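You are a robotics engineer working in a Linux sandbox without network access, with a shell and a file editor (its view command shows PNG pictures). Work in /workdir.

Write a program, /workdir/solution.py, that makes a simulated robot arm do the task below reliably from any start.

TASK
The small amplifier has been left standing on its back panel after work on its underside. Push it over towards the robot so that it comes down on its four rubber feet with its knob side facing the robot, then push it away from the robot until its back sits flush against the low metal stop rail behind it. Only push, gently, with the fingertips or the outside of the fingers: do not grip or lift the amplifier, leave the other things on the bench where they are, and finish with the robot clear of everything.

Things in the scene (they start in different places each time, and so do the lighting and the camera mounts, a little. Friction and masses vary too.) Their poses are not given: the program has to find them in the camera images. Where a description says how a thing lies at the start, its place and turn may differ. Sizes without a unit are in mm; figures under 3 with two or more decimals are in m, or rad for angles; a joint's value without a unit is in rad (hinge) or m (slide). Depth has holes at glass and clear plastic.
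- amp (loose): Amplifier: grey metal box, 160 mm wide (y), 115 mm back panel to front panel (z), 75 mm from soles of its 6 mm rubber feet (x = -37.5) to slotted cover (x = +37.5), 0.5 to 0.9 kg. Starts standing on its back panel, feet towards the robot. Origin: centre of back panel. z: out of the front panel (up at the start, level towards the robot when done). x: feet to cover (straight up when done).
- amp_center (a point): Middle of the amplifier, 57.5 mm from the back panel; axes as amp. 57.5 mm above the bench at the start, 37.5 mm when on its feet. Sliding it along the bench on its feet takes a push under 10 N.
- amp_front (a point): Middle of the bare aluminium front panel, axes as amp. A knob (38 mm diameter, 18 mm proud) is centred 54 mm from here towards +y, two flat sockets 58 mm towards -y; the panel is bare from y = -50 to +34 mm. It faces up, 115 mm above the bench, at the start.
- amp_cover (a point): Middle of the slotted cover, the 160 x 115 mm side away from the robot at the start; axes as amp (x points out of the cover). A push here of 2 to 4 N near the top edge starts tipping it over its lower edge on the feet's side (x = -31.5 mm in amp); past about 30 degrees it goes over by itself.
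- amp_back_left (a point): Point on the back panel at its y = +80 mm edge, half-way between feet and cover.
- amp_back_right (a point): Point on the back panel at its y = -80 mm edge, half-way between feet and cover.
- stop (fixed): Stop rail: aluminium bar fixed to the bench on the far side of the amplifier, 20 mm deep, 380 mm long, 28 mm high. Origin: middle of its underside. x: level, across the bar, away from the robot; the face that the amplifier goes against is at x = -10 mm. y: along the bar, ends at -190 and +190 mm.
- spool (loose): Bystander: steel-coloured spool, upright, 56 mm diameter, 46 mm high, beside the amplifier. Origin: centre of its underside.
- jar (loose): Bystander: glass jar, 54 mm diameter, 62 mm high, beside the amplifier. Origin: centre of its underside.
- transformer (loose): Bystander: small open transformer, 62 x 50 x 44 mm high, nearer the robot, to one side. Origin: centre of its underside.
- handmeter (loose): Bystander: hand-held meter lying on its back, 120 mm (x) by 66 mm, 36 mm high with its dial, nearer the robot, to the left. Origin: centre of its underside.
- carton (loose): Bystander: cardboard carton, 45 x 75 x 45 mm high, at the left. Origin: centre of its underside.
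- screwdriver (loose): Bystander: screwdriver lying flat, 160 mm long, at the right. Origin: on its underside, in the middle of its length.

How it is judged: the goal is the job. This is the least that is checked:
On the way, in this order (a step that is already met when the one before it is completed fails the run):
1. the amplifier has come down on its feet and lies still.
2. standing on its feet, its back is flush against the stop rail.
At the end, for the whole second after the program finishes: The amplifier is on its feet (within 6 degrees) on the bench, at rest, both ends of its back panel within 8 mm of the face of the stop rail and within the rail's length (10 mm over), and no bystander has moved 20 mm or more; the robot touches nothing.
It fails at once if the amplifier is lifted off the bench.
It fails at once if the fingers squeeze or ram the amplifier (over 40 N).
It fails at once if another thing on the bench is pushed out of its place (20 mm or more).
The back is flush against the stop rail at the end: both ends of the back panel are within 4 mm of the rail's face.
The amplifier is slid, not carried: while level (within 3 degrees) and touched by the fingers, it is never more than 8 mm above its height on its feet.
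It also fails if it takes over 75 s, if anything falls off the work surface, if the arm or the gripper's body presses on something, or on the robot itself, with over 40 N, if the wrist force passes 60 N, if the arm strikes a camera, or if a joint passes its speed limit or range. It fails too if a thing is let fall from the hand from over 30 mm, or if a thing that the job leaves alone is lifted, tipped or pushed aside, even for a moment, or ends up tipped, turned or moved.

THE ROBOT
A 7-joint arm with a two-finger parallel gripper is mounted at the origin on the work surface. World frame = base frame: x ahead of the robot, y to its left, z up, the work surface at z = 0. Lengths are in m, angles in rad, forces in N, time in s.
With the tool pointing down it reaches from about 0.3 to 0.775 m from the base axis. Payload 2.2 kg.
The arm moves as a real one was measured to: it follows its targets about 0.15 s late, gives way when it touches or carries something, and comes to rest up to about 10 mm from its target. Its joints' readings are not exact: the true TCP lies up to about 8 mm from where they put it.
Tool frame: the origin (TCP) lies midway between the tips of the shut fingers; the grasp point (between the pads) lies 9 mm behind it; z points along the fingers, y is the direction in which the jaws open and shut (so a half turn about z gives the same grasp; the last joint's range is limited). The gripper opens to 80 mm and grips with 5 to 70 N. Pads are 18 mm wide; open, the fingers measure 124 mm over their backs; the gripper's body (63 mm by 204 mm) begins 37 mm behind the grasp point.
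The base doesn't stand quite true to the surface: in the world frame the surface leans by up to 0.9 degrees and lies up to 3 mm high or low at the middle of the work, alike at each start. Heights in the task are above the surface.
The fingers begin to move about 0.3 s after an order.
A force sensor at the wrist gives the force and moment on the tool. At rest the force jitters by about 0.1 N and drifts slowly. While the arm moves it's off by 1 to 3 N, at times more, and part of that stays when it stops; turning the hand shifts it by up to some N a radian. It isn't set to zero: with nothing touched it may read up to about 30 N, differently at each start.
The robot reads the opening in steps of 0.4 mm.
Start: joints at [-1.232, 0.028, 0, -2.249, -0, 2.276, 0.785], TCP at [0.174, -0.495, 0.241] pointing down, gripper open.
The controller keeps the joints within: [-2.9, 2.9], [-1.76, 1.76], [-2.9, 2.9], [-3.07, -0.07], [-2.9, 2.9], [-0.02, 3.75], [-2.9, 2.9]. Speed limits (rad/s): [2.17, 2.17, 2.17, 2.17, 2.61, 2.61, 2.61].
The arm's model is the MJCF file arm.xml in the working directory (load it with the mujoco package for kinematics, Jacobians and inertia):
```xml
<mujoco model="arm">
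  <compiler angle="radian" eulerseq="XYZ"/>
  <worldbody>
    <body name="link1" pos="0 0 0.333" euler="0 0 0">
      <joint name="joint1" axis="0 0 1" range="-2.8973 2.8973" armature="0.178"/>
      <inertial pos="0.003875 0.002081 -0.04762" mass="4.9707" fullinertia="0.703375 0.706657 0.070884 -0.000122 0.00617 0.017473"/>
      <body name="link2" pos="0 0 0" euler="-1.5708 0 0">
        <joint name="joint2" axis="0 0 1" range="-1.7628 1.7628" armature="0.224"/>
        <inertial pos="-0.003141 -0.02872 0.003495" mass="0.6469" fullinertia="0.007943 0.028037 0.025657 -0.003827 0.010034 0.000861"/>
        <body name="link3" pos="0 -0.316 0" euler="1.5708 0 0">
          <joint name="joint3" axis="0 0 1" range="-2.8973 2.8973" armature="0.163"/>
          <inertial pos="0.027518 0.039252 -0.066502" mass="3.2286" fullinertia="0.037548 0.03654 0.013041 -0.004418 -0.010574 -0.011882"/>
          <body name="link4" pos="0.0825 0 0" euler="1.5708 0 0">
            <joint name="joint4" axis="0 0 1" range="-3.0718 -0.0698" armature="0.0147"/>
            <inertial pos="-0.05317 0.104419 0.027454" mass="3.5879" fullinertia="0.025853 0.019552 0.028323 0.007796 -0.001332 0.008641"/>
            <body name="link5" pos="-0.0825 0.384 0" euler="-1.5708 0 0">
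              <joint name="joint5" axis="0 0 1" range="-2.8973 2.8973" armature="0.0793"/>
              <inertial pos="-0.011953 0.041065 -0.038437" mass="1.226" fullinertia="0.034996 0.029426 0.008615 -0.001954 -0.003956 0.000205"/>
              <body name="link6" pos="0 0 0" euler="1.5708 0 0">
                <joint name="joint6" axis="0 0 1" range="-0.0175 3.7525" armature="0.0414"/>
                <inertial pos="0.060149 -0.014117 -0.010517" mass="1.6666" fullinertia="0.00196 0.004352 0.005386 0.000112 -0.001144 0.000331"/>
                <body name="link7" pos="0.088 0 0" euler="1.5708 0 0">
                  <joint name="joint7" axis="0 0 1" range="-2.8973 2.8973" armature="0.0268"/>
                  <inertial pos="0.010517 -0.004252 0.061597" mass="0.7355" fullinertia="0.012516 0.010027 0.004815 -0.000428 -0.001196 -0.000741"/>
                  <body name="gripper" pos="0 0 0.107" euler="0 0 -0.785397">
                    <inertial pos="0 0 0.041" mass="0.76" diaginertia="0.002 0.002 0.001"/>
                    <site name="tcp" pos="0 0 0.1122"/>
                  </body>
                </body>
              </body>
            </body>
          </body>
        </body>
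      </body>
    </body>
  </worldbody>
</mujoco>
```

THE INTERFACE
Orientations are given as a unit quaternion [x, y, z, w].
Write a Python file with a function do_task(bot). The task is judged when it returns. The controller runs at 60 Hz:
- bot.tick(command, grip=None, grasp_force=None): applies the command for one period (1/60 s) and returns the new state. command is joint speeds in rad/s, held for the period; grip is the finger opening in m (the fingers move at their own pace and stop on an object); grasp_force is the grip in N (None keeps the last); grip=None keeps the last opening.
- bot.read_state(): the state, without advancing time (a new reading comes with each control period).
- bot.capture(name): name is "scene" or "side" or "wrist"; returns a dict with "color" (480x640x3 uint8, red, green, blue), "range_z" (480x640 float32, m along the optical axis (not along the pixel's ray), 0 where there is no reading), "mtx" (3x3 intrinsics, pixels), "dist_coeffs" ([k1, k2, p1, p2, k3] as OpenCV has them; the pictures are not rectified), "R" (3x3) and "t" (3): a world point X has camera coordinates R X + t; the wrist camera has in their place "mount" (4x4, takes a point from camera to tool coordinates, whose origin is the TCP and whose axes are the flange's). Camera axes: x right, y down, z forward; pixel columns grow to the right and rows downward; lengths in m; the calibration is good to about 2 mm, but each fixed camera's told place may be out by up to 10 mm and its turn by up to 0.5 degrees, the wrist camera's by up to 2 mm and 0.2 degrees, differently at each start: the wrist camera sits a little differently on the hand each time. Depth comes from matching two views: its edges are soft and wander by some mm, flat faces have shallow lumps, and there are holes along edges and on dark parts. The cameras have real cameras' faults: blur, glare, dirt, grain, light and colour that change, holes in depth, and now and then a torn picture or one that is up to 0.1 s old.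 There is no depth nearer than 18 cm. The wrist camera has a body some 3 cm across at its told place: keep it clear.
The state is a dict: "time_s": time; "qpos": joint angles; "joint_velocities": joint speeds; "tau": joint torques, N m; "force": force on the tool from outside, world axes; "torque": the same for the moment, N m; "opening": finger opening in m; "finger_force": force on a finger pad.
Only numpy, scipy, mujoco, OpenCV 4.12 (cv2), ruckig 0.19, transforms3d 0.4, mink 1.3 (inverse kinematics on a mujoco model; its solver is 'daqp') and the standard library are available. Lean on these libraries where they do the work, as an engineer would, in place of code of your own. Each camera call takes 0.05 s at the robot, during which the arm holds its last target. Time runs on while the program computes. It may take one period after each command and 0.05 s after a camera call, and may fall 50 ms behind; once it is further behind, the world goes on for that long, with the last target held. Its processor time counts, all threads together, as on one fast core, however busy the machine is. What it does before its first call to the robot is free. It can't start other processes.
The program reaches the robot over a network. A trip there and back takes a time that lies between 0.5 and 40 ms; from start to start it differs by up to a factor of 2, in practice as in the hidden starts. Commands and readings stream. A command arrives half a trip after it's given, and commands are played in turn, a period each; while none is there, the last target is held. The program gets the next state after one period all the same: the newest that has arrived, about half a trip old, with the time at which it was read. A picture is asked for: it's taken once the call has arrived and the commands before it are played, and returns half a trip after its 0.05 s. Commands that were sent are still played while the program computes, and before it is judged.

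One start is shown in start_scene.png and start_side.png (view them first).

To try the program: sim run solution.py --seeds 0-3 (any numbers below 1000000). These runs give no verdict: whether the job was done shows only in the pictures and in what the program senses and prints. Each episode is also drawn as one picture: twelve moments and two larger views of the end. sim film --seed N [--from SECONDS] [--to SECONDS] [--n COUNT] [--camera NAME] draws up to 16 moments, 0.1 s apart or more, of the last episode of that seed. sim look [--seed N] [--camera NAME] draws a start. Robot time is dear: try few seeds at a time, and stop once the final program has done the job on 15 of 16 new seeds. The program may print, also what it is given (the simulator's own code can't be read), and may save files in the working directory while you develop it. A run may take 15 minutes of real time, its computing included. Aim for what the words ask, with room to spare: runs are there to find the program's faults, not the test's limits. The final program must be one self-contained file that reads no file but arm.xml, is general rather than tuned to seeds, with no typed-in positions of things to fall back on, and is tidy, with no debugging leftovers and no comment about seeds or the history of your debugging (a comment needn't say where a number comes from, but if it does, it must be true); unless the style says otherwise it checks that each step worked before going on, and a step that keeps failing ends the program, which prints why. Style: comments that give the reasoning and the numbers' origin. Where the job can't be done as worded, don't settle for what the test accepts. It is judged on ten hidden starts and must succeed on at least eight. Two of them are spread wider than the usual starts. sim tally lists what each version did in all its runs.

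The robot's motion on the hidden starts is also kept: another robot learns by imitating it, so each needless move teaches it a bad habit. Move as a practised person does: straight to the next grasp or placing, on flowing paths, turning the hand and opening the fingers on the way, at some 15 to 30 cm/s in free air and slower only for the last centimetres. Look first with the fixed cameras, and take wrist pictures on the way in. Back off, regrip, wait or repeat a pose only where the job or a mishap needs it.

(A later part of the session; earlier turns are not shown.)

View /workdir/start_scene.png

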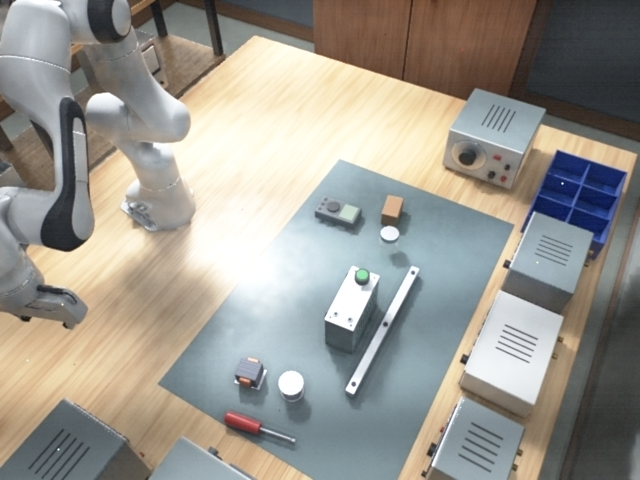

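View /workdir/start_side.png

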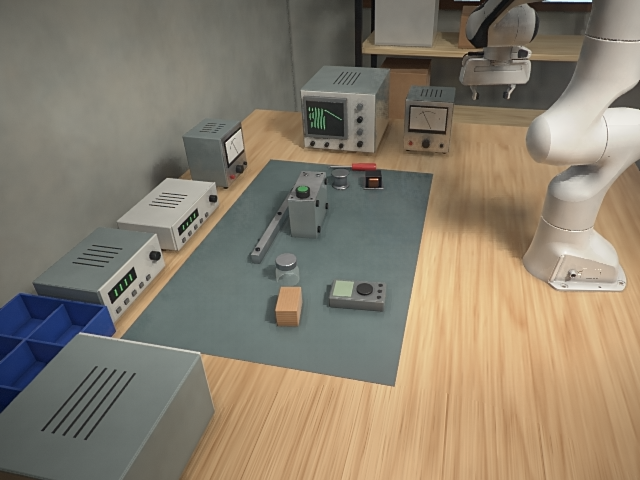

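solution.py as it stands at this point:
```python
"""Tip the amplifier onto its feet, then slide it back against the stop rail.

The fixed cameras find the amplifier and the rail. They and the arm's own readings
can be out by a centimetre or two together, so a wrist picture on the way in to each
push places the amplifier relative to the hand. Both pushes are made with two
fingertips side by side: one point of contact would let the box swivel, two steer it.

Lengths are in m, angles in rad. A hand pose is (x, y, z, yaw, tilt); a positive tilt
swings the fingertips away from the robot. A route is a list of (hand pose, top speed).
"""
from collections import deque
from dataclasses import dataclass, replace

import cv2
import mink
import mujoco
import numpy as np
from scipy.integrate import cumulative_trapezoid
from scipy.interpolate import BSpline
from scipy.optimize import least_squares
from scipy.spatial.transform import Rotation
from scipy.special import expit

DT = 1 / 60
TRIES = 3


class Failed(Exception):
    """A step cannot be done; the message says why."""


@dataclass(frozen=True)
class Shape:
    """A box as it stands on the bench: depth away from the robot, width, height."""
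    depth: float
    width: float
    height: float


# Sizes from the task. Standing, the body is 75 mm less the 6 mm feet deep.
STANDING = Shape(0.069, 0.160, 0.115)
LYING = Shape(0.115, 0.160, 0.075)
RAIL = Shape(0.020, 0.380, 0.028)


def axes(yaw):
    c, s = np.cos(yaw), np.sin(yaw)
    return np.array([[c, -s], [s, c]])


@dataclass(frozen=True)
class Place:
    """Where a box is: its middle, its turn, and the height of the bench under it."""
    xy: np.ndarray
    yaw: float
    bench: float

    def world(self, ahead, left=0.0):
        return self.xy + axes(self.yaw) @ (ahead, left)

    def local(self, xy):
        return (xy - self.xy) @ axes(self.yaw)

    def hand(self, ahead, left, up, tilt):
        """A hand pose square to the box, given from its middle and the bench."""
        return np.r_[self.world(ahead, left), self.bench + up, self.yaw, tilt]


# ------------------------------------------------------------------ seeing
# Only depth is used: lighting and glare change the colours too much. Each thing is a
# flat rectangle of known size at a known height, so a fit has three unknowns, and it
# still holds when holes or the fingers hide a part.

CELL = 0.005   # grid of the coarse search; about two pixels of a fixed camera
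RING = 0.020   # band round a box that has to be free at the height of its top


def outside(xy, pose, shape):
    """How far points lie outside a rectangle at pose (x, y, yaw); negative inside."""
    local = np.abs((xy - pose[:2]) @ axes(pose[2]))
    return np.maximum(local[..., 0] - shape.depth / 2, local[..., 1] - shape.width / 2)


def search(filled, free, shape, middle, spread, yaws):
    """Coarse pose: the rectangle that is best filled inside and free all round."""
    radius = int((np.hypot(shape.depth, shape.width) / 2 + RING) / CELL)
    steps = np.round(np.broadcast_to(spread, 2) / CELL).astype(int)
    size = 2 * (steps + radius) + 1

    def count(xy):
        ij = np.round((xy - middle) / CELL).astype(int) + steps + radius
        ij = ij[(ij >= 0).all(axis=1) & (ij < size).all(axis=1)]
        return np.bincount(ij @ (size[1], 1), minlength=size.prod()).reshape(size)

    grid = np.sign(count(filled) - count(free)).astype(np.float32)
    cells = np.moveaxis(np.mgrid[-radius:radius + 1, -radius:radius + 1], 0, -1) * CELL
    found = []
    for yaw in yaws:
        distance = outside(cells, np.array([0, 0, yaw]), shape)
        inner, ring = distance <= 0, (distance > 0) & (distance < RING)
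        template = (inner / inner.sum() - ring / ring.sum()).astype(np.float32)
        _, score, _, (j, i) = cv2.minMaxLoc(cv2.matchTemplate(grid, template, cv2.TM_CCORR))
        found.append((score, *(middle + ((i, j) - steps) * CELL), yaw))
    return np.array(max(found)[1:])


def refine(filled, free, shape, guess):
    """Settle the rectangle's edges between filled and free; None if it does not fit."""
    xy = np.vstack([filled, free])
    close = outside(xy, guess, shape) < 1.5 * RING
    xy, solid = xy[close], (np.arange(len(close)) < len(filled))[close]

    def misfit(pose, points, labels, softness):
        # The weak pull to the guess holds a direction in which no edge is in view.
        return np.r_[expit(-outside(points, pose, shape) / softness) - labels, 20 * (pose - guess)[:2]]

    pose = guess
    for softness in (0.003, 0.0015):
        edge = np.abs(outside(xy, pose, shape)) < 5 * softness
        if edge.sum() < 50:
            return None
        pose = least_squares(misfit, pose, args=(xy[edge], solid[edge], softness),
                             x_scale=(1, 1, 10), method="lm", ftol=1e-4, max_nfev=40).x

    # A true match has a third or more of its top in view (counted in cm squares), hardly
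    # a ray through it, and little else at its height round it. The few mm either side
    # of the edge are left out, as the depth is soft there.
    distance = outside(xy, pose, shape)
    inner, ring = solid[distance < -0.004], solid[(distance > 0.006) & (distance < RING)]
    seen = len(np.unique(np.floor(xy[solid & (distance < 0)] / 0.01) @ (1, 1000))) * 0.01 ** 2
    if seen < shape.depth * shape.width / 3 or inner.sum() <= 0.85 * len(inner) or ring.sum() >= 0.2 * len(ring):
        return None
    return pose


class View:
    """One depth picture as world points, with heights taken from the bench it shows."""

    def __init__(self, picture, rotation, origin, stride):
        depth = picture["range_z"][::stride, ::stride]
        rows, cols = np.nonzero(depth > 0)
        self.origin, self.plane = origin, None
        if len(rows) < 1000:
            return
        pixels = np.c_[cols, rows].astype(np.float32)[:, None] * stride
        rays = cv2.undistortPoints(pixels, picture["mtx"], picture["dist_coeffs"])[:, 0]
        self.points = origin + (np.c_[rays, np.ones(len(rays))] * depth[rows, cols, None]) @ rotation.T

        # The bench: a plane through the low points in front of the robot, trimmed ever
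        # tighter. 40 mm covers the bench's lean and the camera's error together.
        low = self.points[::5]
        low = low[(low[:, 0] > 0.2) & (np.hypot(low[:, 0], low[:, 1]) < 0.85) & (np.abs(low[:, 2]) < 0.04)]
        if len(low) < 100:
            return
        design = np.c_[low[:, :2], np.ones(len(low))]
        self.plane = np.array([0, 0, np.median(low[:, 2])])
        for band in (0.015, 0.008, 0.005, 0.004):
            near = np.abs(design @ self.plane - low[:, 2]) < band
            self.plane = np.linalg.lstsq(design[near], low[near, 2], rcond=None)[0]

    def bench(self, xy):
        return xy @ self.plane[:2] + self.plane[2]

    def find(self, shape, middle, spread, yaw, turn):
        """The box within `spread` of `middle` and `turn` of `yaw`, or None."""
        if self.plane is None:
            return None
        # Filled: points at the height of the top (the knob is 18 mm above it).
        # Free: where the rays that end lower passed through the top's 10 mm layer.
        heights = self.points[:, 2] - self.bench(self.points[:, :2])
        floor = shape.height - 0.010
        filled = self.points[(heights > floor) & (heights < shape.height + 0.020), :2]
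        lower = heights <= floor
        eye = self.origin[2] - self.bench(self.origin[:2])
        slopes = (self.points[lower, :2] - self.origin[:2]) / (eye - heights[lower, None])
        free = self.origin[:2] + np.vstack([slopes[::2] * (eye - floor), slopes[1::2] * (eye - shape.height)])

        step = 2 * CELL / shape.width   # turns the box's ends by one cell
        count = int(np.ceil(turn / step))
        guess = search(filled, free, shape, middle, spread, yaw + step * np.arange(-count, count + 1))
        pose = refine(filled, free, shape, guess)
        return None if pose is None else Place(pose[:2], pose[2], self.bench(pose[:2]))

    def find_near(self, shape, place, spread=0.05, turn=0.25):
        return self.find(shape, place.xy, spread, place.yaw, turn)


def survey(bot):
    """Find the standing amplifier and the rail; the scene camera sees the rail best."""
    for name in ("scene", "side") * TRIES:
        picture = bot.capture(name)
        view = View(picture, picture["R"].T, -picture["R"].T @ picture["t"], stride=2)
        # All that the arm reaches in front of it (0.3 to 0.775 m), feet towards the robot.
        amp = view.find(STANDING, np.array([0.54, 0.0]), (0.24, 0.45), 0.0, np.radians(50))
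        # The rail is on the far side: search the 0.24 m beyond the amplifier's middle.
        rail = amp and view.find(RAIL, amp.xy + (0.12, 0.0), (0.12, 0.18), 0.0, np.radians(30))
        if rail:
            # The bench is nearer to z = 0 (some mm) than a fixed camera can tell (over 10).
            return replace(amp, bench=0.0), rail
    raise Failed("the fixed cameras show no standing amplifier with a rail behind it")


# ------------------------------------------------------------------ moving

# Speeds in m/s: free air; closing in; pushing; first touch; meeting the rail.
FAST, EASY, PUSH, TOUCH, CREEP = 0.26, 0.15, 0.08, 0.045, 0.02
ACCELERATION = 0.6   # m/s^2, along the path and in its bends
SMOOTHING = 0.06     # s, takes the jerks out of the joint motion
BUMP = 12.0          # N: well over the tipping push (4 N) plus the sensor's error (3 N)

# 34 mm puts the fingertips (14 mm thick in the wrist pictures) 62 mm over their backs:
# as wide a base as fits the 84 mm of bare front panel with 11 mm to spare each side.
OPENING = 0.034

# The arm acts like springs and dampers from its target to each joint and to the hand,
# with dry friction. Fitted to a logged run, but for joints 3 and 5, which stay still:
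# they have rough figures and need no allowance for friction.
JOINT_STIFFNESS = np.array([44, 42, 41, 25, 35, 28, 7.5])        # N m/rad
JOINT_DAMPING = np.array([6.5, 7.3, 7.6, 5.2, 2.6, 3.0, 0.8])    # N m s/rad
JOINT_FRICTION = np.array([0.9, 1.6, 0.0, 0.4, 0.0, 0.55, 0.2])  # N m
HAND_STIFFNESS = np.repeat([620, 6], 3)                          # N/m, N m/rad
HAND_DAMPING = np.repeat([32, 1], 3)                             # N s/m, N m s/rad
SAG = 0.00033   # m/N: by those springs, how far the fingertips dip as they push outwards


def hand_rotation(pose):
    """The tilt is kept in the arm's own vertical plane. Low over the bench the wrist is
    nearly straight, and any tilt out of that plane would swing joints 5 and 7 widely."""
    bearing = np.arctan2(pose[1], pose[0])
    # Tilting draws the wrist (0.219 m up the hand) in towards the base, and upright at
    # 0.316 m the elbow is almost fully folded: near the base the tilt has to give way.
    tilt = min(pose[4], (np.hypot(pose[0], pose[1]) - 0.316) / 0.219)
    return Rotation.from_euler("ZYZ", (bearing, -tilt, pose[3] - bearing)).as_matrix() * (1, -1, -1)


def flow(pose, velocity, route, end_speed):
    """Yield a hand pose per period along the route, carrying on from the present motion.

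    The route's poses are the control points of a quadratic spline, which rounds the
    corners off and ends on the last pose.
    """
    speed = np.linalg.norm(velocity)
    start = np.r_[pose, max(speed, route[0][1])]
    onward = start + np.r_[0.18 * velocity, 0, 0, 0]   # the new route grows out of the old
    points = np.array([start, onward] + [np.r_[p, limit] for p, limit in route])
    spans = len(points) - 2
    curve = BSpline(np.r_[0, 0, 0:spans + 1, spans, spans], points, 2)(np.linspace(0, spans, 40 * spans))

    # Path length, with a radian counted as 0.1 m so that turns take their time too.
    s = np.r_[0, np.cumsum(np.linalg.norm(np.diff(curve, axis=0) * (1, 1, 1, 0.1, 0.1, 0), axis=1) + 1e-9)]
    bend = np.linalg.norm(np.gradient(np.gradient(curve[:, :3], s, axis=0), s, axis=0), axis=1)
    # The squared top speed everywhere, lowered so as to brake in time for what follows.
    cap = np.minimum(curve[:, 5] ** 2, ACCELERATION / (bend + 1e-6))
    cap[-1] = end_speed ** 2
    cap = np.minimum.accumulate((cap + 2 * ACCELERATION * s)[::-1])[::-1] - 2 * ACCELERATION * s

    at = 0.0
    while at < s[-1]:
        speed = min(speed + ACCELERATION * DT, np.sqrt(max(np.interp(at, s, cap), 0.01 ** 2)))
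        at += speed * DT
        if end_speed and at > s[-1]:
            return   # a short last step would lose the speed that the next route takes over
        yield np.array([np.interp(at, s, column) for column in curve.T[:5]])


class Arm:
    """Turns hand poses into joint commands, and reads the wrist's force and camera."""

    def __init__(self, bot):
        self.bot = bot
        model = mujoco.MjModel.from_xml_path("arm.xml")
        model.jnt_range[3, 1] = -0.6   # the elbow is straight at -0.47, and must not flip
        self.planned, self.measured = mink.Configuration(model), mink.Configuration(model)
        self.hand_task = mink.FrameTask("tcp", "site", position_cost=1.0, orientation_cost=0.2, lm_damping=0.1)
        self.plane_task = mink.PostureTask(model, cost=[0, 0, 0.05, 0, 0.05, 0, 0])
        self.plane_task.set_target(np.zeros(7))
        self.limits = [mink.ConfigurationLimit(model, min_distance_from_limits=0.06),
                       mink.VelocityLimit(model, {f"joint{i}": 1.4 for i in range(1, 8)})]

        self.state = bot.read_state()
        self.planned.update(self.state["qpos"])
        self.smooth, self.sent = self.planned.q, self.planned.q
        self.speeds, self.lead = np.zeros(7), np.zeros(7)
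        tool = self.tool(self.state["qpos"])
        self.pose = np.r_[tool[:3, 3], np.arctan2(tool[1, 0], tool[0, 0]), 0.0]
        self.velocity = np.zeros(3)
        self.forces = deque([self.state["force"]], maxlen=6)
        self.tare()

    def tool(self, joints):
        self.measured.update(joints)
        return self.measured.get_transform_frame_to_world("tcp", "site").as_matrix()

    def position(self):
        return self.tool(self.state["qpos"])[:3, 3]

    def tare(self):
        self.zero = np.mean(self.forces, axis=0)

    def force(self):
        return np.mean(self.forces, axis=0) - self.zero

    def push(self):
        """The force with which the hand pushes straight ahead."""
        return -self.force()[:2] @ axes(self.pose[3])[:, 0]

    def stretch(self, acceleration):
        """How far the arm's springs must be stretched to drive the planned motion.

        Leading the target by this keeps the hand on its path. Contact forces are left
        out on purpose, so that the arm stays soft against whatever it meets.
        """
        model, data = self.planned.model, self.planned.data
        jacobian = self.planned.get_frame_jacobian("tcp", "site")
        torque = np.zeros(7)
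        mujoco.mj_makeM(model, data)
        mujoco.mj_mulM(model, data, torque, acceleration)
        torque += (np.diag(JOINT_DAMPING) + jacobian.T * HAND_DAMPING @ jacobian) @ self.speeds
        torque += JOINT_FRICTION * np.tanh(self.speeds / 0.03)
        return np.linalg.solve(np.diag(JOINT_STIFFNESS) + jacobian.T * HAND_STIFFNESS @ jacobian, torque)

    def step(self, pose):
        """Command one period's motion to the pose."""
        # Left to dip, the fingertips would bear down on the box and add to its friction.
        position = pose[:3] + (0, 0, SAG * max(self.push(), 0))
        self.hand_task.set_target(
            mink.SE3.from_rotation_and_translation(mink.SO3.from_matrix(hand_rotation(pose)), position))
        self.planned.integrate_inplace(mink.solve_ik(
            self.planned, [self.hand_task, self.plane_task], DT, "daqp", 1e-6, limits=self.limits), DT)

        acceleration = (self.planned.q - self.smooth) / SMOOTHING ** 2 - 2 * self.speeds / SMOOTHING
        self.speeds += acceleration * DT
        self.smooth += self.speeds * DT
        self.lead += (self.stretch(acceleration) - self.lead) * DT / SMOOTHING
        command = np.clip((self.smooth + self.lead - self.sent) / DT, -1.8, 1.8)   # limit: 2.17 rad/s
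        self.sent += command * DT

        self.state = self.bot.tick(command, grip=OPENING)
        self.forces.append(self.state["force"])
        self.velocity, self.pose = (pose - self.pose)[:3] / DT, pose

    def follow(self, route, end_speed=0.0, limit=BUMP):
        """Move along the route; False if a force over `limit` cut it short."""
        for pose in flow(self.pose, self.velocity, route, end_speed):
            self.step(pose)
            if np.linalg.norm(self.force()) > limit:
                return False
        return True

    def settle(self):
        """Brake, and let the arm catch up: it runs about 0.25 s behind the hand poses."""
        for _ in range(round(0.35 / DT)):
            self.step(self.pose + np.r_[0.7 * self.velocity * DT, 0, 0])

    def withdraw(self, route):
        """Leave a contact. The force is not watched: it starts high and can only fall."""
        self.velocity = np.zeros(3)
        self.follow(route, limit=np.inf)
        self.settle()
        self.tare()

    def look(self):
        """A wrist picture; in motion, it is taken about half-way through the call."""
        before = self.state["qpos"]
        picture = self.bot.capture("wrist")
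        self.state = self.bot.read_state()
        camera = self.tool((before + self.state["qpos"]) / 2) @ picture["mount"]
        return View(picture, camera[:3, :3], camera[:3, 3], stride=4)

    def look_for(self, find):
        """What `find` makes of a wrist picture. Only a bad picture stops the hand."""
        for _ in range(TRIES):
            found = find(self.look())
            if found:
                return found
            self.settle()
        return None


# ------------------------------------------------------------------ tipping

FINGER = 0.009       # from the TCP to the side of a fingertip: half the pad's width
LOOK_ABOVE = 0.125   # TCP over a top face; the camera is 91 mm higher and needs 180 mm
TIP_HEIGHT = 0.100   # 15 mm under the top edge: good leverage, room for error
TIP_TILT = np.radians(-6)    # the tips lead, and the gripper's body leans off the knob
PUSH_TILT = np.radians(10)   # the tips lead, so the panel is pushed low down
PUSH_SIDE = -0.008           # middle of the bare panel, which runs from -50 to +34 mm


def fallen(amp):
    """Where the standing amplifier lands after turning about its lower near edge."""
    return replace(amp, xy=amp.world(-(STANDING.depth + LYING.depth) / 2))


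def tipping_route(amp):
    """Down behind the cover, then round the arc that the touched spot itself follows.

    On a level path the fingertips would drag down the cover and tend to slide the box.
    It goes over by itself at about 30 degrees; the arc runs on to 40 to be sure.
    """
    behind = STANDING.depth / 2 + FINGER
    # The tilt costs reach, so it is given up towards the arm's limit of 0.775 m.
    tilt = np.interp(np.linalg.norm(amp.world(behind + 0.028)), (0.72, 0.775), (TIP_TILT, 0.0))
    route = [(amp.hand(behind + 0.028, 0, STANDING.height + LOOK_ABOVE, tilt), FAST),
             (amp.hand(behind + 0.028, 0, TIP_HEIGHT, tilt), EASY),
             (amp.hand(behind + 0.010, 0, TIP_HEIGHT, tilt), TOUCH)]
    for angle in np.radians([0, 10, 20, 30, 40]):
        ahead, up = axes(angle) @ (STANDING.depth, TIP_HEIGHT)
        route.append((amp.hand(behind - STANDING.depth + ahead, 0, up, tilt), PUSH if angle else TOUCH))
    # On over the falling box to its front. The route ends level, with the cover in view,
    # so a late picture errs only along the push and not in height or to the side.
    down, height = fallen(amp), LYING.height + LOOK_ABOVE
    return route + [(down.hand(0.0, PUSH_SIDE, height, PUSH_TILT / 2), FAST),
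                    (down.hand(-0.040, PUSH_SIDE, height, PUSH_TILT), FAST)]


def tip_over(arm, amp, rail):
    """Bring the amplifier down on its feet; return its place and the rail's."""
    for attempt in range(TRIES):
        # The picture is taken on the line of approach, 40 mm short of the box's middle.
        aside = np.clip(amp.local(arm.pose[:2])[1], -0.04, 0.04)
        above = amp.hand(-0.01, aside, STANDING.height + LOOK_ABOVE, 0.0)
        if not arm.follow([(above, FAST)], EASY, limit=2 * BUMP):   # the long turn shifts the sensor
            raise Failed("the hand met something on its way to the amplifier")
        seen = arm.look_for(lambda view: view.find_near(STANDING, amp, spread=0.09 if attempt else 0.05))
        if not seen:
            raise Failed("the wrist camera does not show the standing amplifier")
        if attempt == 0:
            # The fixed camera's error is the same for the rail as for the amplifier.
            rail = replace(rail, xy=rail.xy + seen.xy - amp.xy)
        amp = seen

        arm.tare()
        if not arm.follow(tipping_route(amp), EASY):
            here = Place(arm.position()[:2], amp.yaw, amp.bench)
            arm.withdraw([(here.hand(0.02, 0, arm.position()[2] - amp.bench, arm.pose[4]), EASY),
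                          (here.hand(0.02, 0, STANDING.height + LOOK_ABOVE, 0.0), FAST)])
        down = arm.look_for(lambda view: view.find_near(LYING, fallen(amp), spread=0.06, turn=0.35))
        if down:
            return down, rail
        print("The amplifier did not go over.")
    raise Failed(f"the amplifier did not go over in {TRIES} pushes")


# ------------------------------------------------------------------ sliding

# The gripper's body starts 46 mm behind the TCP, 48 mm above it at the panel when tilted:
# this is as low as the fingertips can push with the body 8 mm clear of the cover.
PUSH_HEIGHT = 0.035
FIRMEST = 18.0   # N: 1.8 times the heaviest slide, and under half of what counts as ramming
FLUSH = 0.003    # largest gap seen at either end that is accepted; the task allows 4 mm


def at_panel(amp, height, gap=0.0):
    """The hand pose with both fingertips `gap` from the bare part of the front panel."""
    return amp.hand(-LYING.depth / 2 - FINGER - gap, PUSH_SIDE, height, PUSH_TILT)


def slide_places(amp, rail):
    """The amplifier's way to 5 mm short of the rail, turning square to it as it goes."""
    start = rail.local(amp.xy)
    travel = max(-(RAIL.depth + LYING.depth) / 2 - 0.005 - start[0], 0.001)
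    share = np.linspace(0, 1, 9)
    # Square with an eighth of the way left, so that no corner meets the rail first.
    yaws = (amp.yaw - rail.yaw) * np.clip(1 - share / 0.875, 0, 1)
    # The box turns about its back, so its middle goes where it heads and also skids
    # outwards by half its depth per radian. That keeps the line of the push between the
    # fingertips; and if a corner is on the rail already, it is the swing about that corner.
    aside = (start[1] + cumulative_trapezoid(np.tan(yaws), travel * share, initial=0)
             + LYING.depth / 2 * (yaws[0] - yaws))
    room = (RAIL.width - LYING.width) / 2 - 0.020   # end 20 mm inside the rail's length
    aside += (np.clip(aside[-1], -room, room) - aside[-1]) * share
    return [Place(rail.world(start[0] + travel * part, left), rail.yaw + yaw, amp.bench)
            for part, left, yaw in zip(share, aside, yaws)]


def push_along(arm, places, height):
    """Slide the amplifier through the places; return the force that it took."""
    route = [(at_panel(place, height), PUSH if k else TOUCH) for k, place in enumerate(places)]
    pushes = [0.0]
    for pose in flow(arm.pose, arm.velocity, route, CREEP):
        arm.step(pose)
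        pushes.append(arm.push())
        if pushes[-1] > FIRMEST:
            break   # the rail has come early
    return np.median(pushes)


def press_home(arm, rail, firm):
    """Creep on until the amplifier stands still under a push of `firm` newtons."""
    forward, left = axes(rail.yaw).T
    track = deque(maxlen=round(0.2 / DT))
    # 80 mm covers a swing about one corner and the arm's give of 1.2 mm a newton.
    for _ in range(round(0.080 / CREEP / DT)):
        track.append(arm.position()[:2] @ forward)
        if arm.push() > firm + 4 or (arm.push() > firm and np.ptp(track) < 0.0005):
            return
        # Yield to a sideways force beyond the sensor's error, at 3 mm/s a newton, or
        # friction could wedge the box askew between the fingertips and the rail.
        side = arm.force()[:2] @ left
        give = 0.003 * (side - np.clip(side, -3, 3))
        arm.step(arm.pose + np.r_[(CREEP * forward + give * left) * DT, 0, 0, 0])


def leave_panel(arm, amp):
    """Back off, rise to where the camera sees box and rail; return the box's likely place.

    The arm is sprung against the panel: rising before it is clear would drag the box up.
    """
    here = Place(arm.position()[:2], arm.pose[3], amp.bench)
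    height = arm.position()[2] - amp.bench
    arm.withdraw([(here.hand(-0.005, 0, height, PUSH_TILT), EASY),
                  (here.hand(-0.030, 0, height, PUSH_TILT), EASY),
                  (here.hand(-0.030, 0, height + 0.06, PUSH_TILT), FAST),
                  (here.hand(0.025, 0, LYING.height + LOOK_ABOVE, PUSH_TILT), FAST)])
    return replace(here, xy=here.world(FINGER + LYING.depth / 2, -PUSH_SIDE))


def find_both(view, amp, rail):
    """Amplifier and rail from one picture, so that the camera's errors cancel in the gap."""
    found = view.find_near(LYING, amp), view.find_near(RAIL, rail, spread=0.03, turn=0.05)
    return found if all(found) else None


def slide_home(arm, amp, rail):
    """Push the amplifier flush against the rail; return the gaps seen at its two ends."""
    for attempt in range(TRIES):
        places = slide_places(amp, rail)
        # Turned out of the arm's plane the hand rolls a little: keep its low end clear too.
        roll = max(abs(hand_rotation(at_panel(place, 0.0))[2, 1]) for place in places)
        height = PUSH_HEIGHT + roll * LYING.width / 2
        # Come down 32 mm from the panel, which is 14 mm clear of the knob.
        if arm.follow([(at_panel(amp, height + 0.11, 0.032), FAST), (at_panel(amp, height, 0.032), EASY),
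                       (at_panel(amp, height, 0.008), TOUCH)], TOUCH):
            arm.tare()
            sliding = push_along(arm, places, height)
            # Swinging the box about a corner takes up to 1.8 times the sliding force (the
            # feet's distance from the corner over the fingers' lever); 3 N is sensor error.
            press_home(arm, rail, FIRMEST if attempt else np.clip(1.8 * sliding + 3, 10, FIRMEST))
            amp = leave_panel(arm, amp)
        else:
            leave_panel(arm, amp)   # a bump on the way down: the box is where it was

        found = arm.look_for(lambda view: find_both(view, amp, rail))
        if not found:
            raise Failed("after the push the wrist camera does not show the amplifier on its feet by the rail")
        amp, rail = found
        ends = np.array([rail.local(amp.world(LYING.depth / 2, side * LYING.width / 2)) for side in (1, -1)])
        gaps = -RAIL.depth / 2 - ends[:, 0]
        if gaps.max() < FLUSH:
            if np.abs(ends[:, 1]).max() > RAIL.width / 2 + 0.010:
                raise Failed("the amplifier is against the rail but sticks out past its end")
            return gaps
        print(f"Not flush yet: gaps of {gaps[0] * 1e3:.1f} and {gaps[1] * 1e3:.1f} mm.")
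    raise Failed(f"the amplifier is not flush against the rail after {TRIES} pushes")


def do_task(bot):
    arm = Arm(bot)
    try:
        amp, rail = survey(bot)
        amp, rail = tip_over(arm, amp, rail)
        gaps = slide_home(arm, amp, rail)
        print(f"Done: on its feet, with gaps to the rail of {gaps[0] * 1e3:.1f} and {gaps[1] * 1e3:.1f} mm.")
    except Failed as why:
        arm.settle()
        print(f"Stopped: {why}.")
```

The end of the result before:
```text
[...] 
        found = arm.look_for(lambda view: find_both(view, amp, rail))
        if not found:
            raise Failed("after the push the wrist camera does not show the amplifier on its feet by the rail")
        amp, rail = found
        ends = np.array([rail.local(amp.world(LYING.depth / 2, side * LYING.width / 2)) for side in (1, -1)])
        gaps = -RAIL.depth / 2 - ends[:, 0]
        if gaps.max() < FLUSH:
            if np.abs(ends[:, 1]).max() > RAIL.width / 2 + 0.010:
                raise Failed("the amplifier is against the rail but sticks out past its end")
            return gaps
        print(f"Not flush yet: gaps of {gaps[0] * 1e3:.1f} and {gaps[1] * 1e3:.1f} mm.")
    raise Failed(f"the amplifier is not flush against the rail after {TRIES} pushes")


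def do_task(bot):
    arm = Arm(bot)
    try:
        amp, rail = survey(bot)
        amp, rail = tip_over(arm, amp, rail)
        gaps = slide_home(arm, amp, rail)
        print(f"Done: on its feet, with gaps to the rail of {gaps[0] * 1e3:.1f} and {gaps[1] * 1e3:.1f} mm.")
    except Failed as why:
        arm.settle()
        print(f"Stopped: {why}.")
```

```bash
cd /workdir; python - <<'E'
s=open('solution.py').read()
def rep(a,b):
    global s
    assert s.count(a)==1,a
    s=s.replace(a,b)
a=s.index("        if arm.follow([(at_panel(amp, height + 0.11"); b=s.index("        found = arm.look_for(lambda view: find_both")
s=s[:a]+'''        if not arm.follow([(at_panel(amp, height + 0.11, 0.032), FAST), (at_panel(amp, height, 0.032), EASY),
                           (at_panel(amp, height, 0.008), TOUCH)], TOUCH):
            print("The hand met something on its way down to the front panel.")
            leave_panel(arm, amp)
            amp = arm.look_for(lambda view: view.find_near(LYING, amp))
            if not amp:
                raise Failed("the wrist camera no longer shows the amplifier on its feet")
            continue

        arm.tare()
        sliding = push_along(arm, places, height)
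        # Swinging the box about a corner takes up to 1.8 times the sliding force (the
        # feet's distance from the corner over the fingers' lever); 3 N is sensor error.
        press_home(arm, rail, FIRMEST if attempt else np.clip(1.8 * sliding + 3, 10, FIRMEST))
        amp = leave_panel(arm, amp)

'''+s[b:]
rep("# The picture is taken on the line of approach, 40 mm short of the box's middle.","# The picture is taken in passing, 40 mm to the side from which the hand comes.")
rep("about 0.25 s behind","about 0.2 s behind")
rep("# Sizes from the task. Standing, the body is 75 mm less the 6 mm feet deep.","# Sizes from the task. Standing, the amplifier's depth leaves out its 6 mm feet.")
open('solution.py','w').write(s)
E
sim run solution.py --seeds 100-107
```

```text
seed 100: ran (14.07 s, 0.15 s of it while the program computed)
  peaks (forces smoothed over 0.04 s; joint_speed as a share of its limit): {'wrist_N': 11.59, 'joint_speed': 0.48}
  printed:
    Done: on its feet, with gaps to the rail of 0.4 and 0.4 mm.
seed 101: ran (14.17 s, 0.08 s of it while the program computed)
  peaks (forces smoothed over 0.04 s; joint_speed as a share of its limit): {'wrist_N': 12.7, 'joint_speed': 0.56}
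  printed:
    Done: on its feet, with gaps to the rail of -0.3 and -0.5 mm.
seed 102: ran (13.82 s, 0.1 s of it while the program computed)
  peaks (forces smoothed over 0.04 s; joint_speed as a share of its limit): {'wrist_N': 12.07, 'joint_speed': 0.52}
  printed:
    Done: on its feet, with gaps to the rail of 0.6 and 0.1 mm.
seed 103: ran (13.67 s, 0.14 s of it while the program computed)
  peaks (forces smoothed over 0.04 s; joint_speed as a share of its limit): {'wrist_N': 13.29, 'joint_speed': 0.45}
  printed:
    Done: on its feet, with gaps to the rail of 0.9 and 0.8 mm.
seed 104: ran (14.27 s, 0.11 s of it while the program computed)
  peaks (forces smoothed over 0.04 s; joint_speed as a share of its limit): {'wrist_N': 12.28, 'joint_speed': 0.56}
  printed:
    Done: on its feet, with gaps to the rail of 0.1 and 0.0 mm.
seed 105: ran (13.68 s, 0.14 s of it while the program computed)
  peaks (forces smoothed over 0.04 s; joint_speed as a share of its limit): {'wrist_N': 14.27, 'joint_speed': 0.48}
  printed:
    Done: on its feet, with gaps to the rail of 0.0 and -0.4 mm.
seed 106: ran (13.66 s, 0.23 s of it while the program computed)
  peaks (forces smoothed over 0.04 s; joint_speed as a share of its limit): {'wrist_N': 12.99, 'joint_speed': 0.58}
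  printed:
    Done: on its feet, with gaps to the rail of 0.0 and -0.4 mm.
seed 107: ran (13.82 s, 0.32 s of it while the program computed)
  peaks (forces smoothed over 0.04 s; joint_speed as a share of its limit): {'wrist_N': 12.5, 'joint_speed': 0.38}
  printed:
    Done: on its feet, with gaps to the rail of -0.1 and 0.3 mm.
seed 100 drawn, picture: /workdir/pics/film_26_100.png
seed 101 drawn, picture: /workdir/pics/film_26_101.png
seed 102 drawn, picture: /workdir/pics/film_26_102.png
seed 103 drawn, picture: /workdir/pics/film_26_103.png
seed 104 drawn, picture: /workdir/pics/film_26_104.png
seed 105 drawn, picture: /workdir/pics/film_26_105.png
seed 106 drawn, picture: /workdir/pics/film_26_106.png
seed 107 drawn, picture: /workdir/pics/film_26_107.png
8 run
```

```bash
cd /workdir; cat > dev/sheet.py <<'E'
import cv2,glob,sys,numpy as np
rows=[]
for s in sys.argv[2:]:
    im=cv2.imread(sorted(glob.glob(f'pics/film_*_{s}.png'))[-1])
    a=im[0:225,0:300]; b=im[450:675,900:1200]
    ov=np.dstack([cv2.cvtColor(x,cv2.COLOR_BGR2GRAY) for x in (a,a,b)])
    t=np.hstack([cv2.resize(ov[40:225,60:260],(324,300),interpolation=cv2.INTER_CUBIC),cv2.resize(im[675:,:600],(400,300))])
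    cv2.putText(t,s,(5,290),0,.7,(0,255,255),2); rows.append(t)
cv2.imwrite(sys.argv[1],np.vstack([np.hstack(rows[i:i+2]) for i in range(0,len(rows),2)]))
E
python dev/sheet.py pics/s1.png 100 101 102 103 104 105 106 107
```

View /workdir/pics/s1.png

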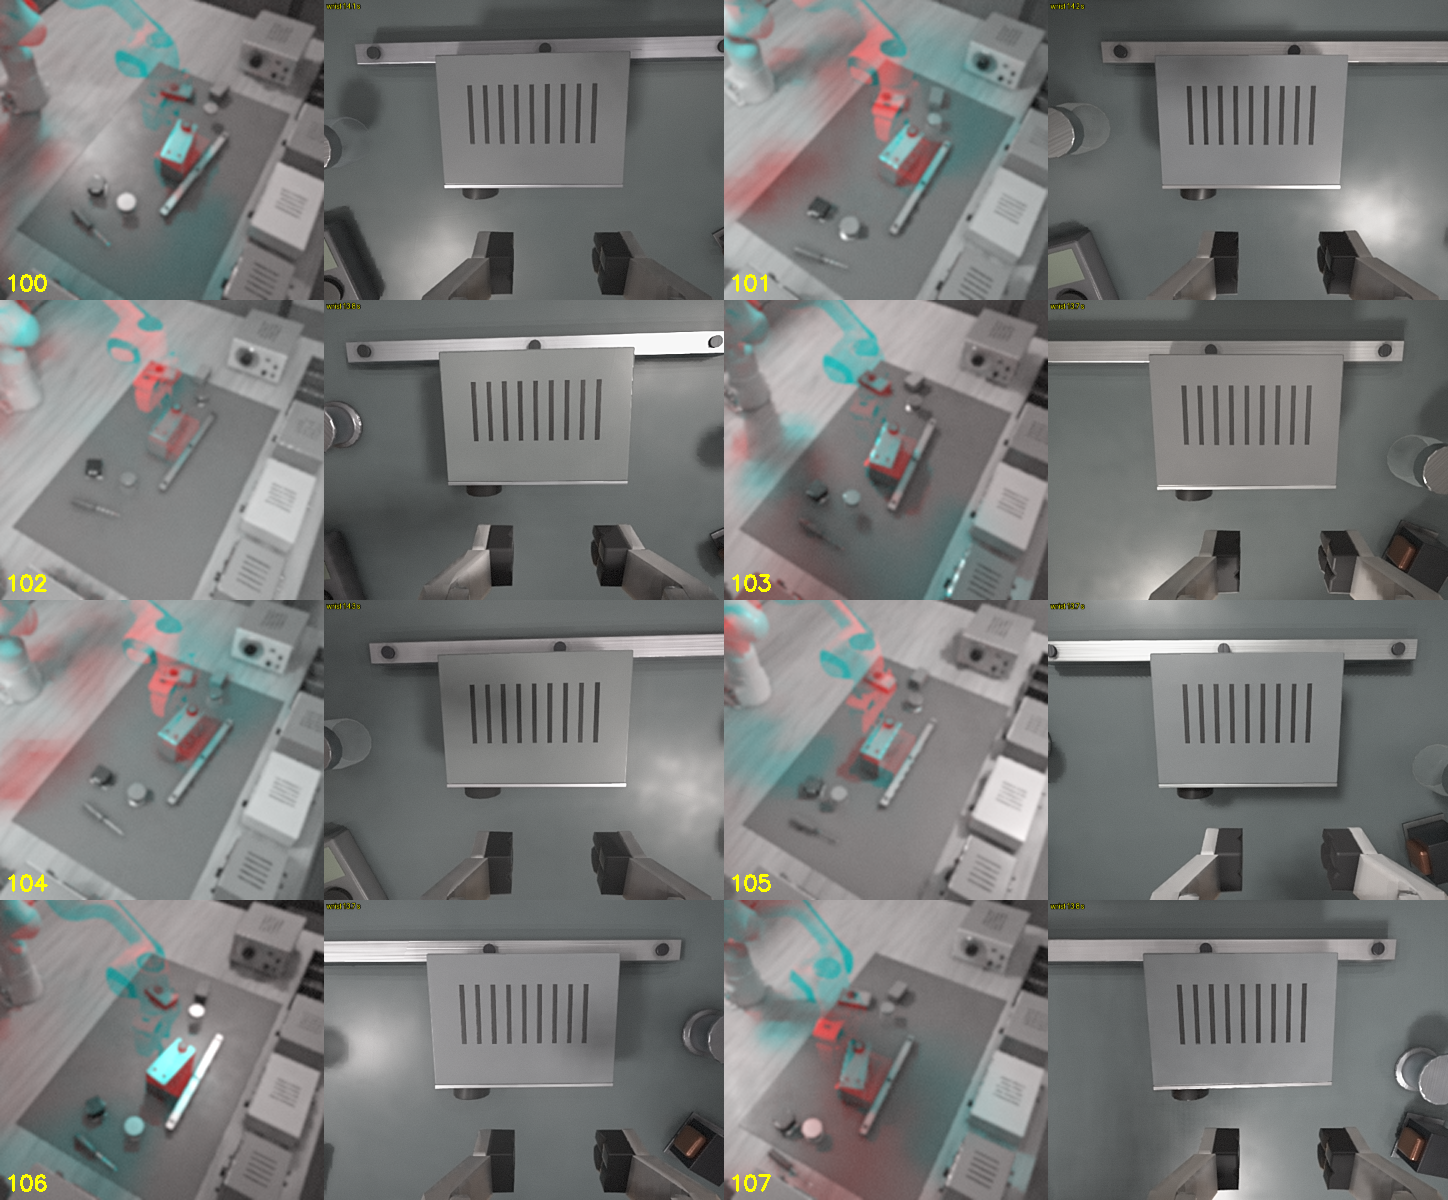

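```bash
cd /workdir; sim run solution.py --seeds 108-115 | grep -v drawn; python dev/sheet.py pics/s2.png 108 109 110 111 112 113 114 115; sim tally
```

View /workdir/pics/s2.png

```text
seed 108: ran (14.32 s, 0.19 s of it while the program computed)
  peaks (forces smoothed over 0.04 s; joint_speed as a share of its limit): {'wrist_N': 12.53, 'joint_speed': 0.54}
  printed:
    Done: on its feet, with gaps to the rail of 0.4 and 0.4 mm.
seed 109: ran (13.79 s, 0.15 s of it while the program computed)
  peaks (forces smoothed over 0.04 s; joint_speed as a share of its limit): {'wrist_N': 14.26, 'joint_speed': 0.48}
  printed:
    Done: on its feet, with gaps to the rail of 0.1 and 0.3 mm.
seed 110: ran (14.09 s, 0.12 s of it while the program computed)
  peaks (forces smoothed over 0.04 s; joint_speed as a share of its limit): {'wrist_N': 12.26, 'joint_speed': 0.49}
  printed:
    Done: on its feet, with gaps to the rail of 0.0 and -0.4 mm.
seed 111: ran (13.53 s, 0.19 s of it while the program computed)
  peaks (forces smoothed over 0.04 s; joint_speed as a share of its limit): {'wrist_N': 12.74, 'joint_speed': 0.37}
  printed:
    Done: on its feet, with gaps to the rail of -0.0 and 0.6 mm.
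seed 112: ran (13.55 s, 0.08 s of it while the program computed)
  peaks (forces smoothed over 0.04 s; joint_speed as a share of its limit): {'wrist_N': 14.27, 'joint_speed': 0.46}
  printed:
    Done: on its feet, with gaps to the rail of 0.1 and 0.3 mm.
seed 113: ran (13.38 s, 0.15 s of it while the program computed)
  peaks (forces smoothed over 0.04 s; joint_speed as a share of its limit): {'wrist_N': 13.53, 'joint_speed': 0.47}
  printed:
    Done: on its feet, with gaps to the rail of 0.3 and -0.1 mm.
seed 114: ran (13.77 s, 0.1 s of it while the program computed)
  peaks (forces smoothed over 0.04 s; joint_speed as a share of its limit): {'wrist_N': 11.65, 'joint_speed': 0.54}
  printed:
    Done: on its feet, with gaps to the rail of 0.2 and 0.3 mm.
seed 115: ran (13.45 s, 0.08 s of it while the program computed)
  peaks (forces smoothed over 0.04 s; joint_speed as a share of its limit): {'wrist_N': 14.76, 'joint_speed': 0.48}
  printed:
    Done: on its feet, with gaps to the rail of -0.0 and 0.5 mm.
8 run
version 1, dev/cap.py: 6 runs, on seeds 0-5; peak wrist force 0 N, highest fall 0 mm, largest shift of a thing to be left alone 0 mm
version 2, dev/logged.py: 1 runs, on seeds 2; peak wrist force 19 N, highest fall 1 mm, largest shift of a thing to be left alone 0 mm
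version 3, dev/logged.py: 1 runs, on seeds 2; peak wrist force 20 N, highest fall 1 mm, largest shift of a thing to be left alone 0 mm
version 4, dev/logged.py: 3 runs, on seeds 3-5; peak wrist force 13 N, highest fall 0 mm, largest shift of a thing to be left alone 0 mm
version 5, dev/l1.py: 1 runs, on seeds 0; peak wrist force 21 N, highest fall 1 mm, largest shift of a thing to be left alone 0 mm
version 6, dev/l2.py: 1 runs, on seeds 2; peak wrist force 22 N, highest fall 1 mm, largest shift of a thing to be left alone 0 mm
version 7, dev/l2.py: 1 runs, on seeds 2; peak wrist force 21 N, highest fall 1 mm, largest shift of a thing to be left alone 0 mm
version 8, dev/logged.py: 4 runs, on seeds 10-13; peak wrist force 15 N, highest fall 1 mm, largest shift of a thing to be left alone 0 mm
version 9, solution.py as it stands: 16 runs, on seeds 100-115; peak wrist force 15 N, highest fall 2 mm, largest shift of a thing to be left alone 0 mm
```

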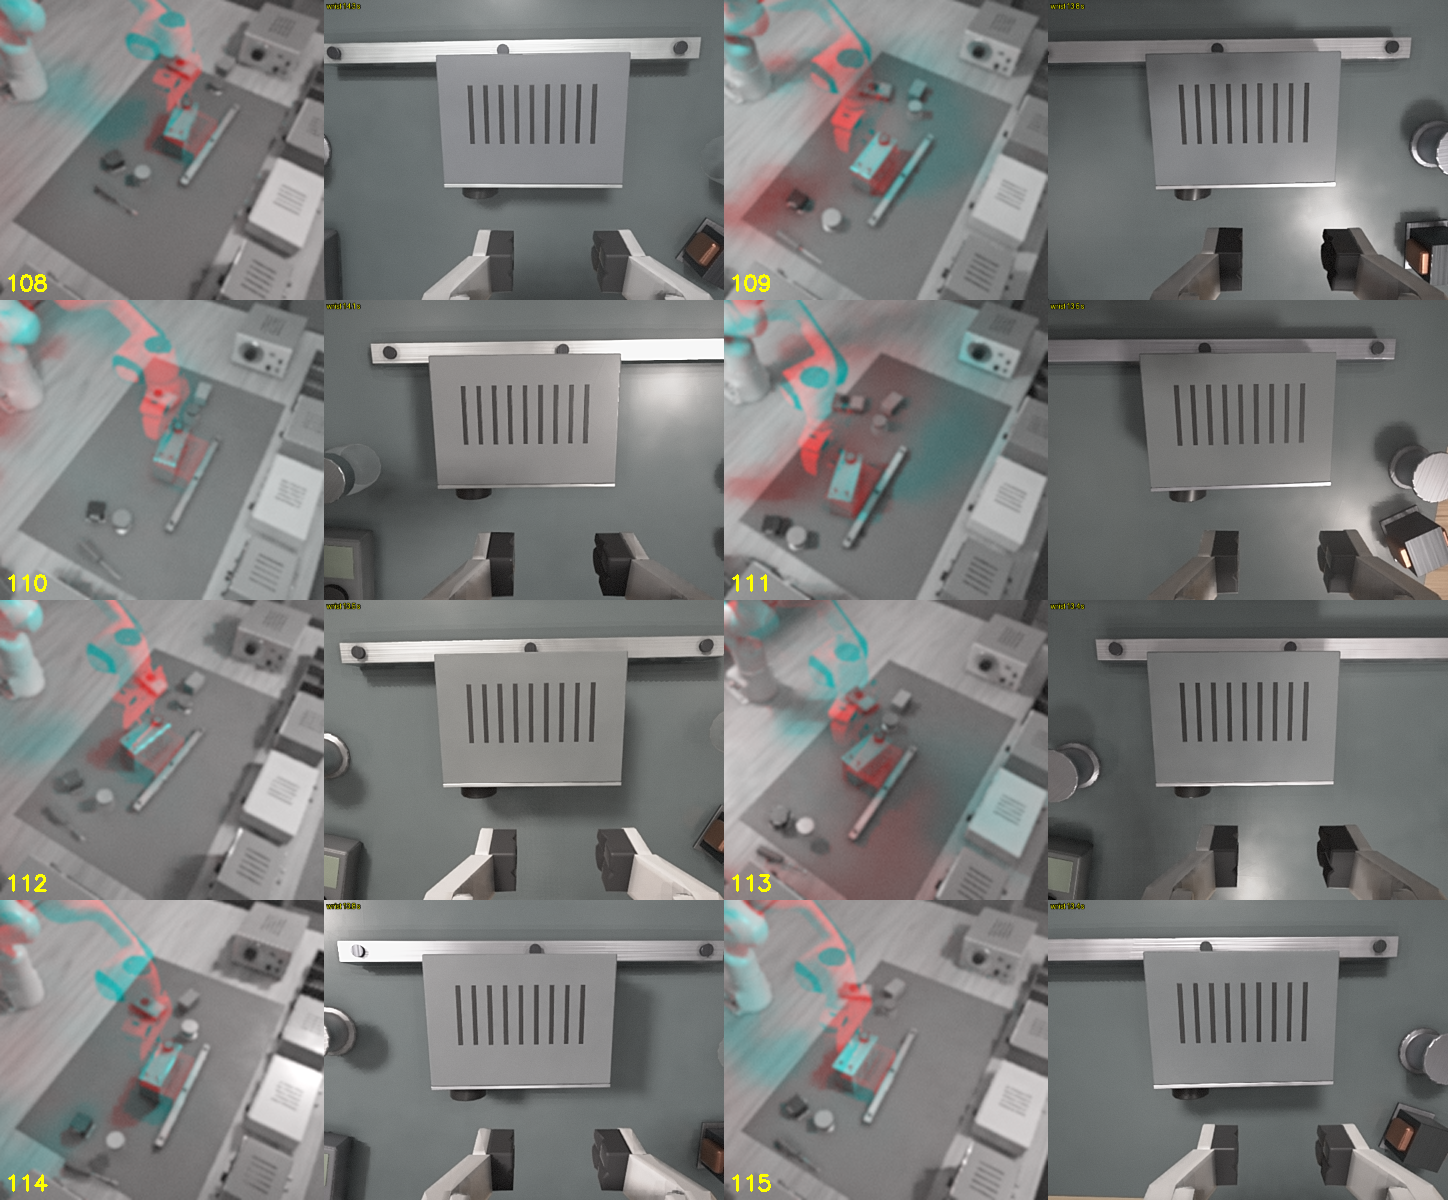

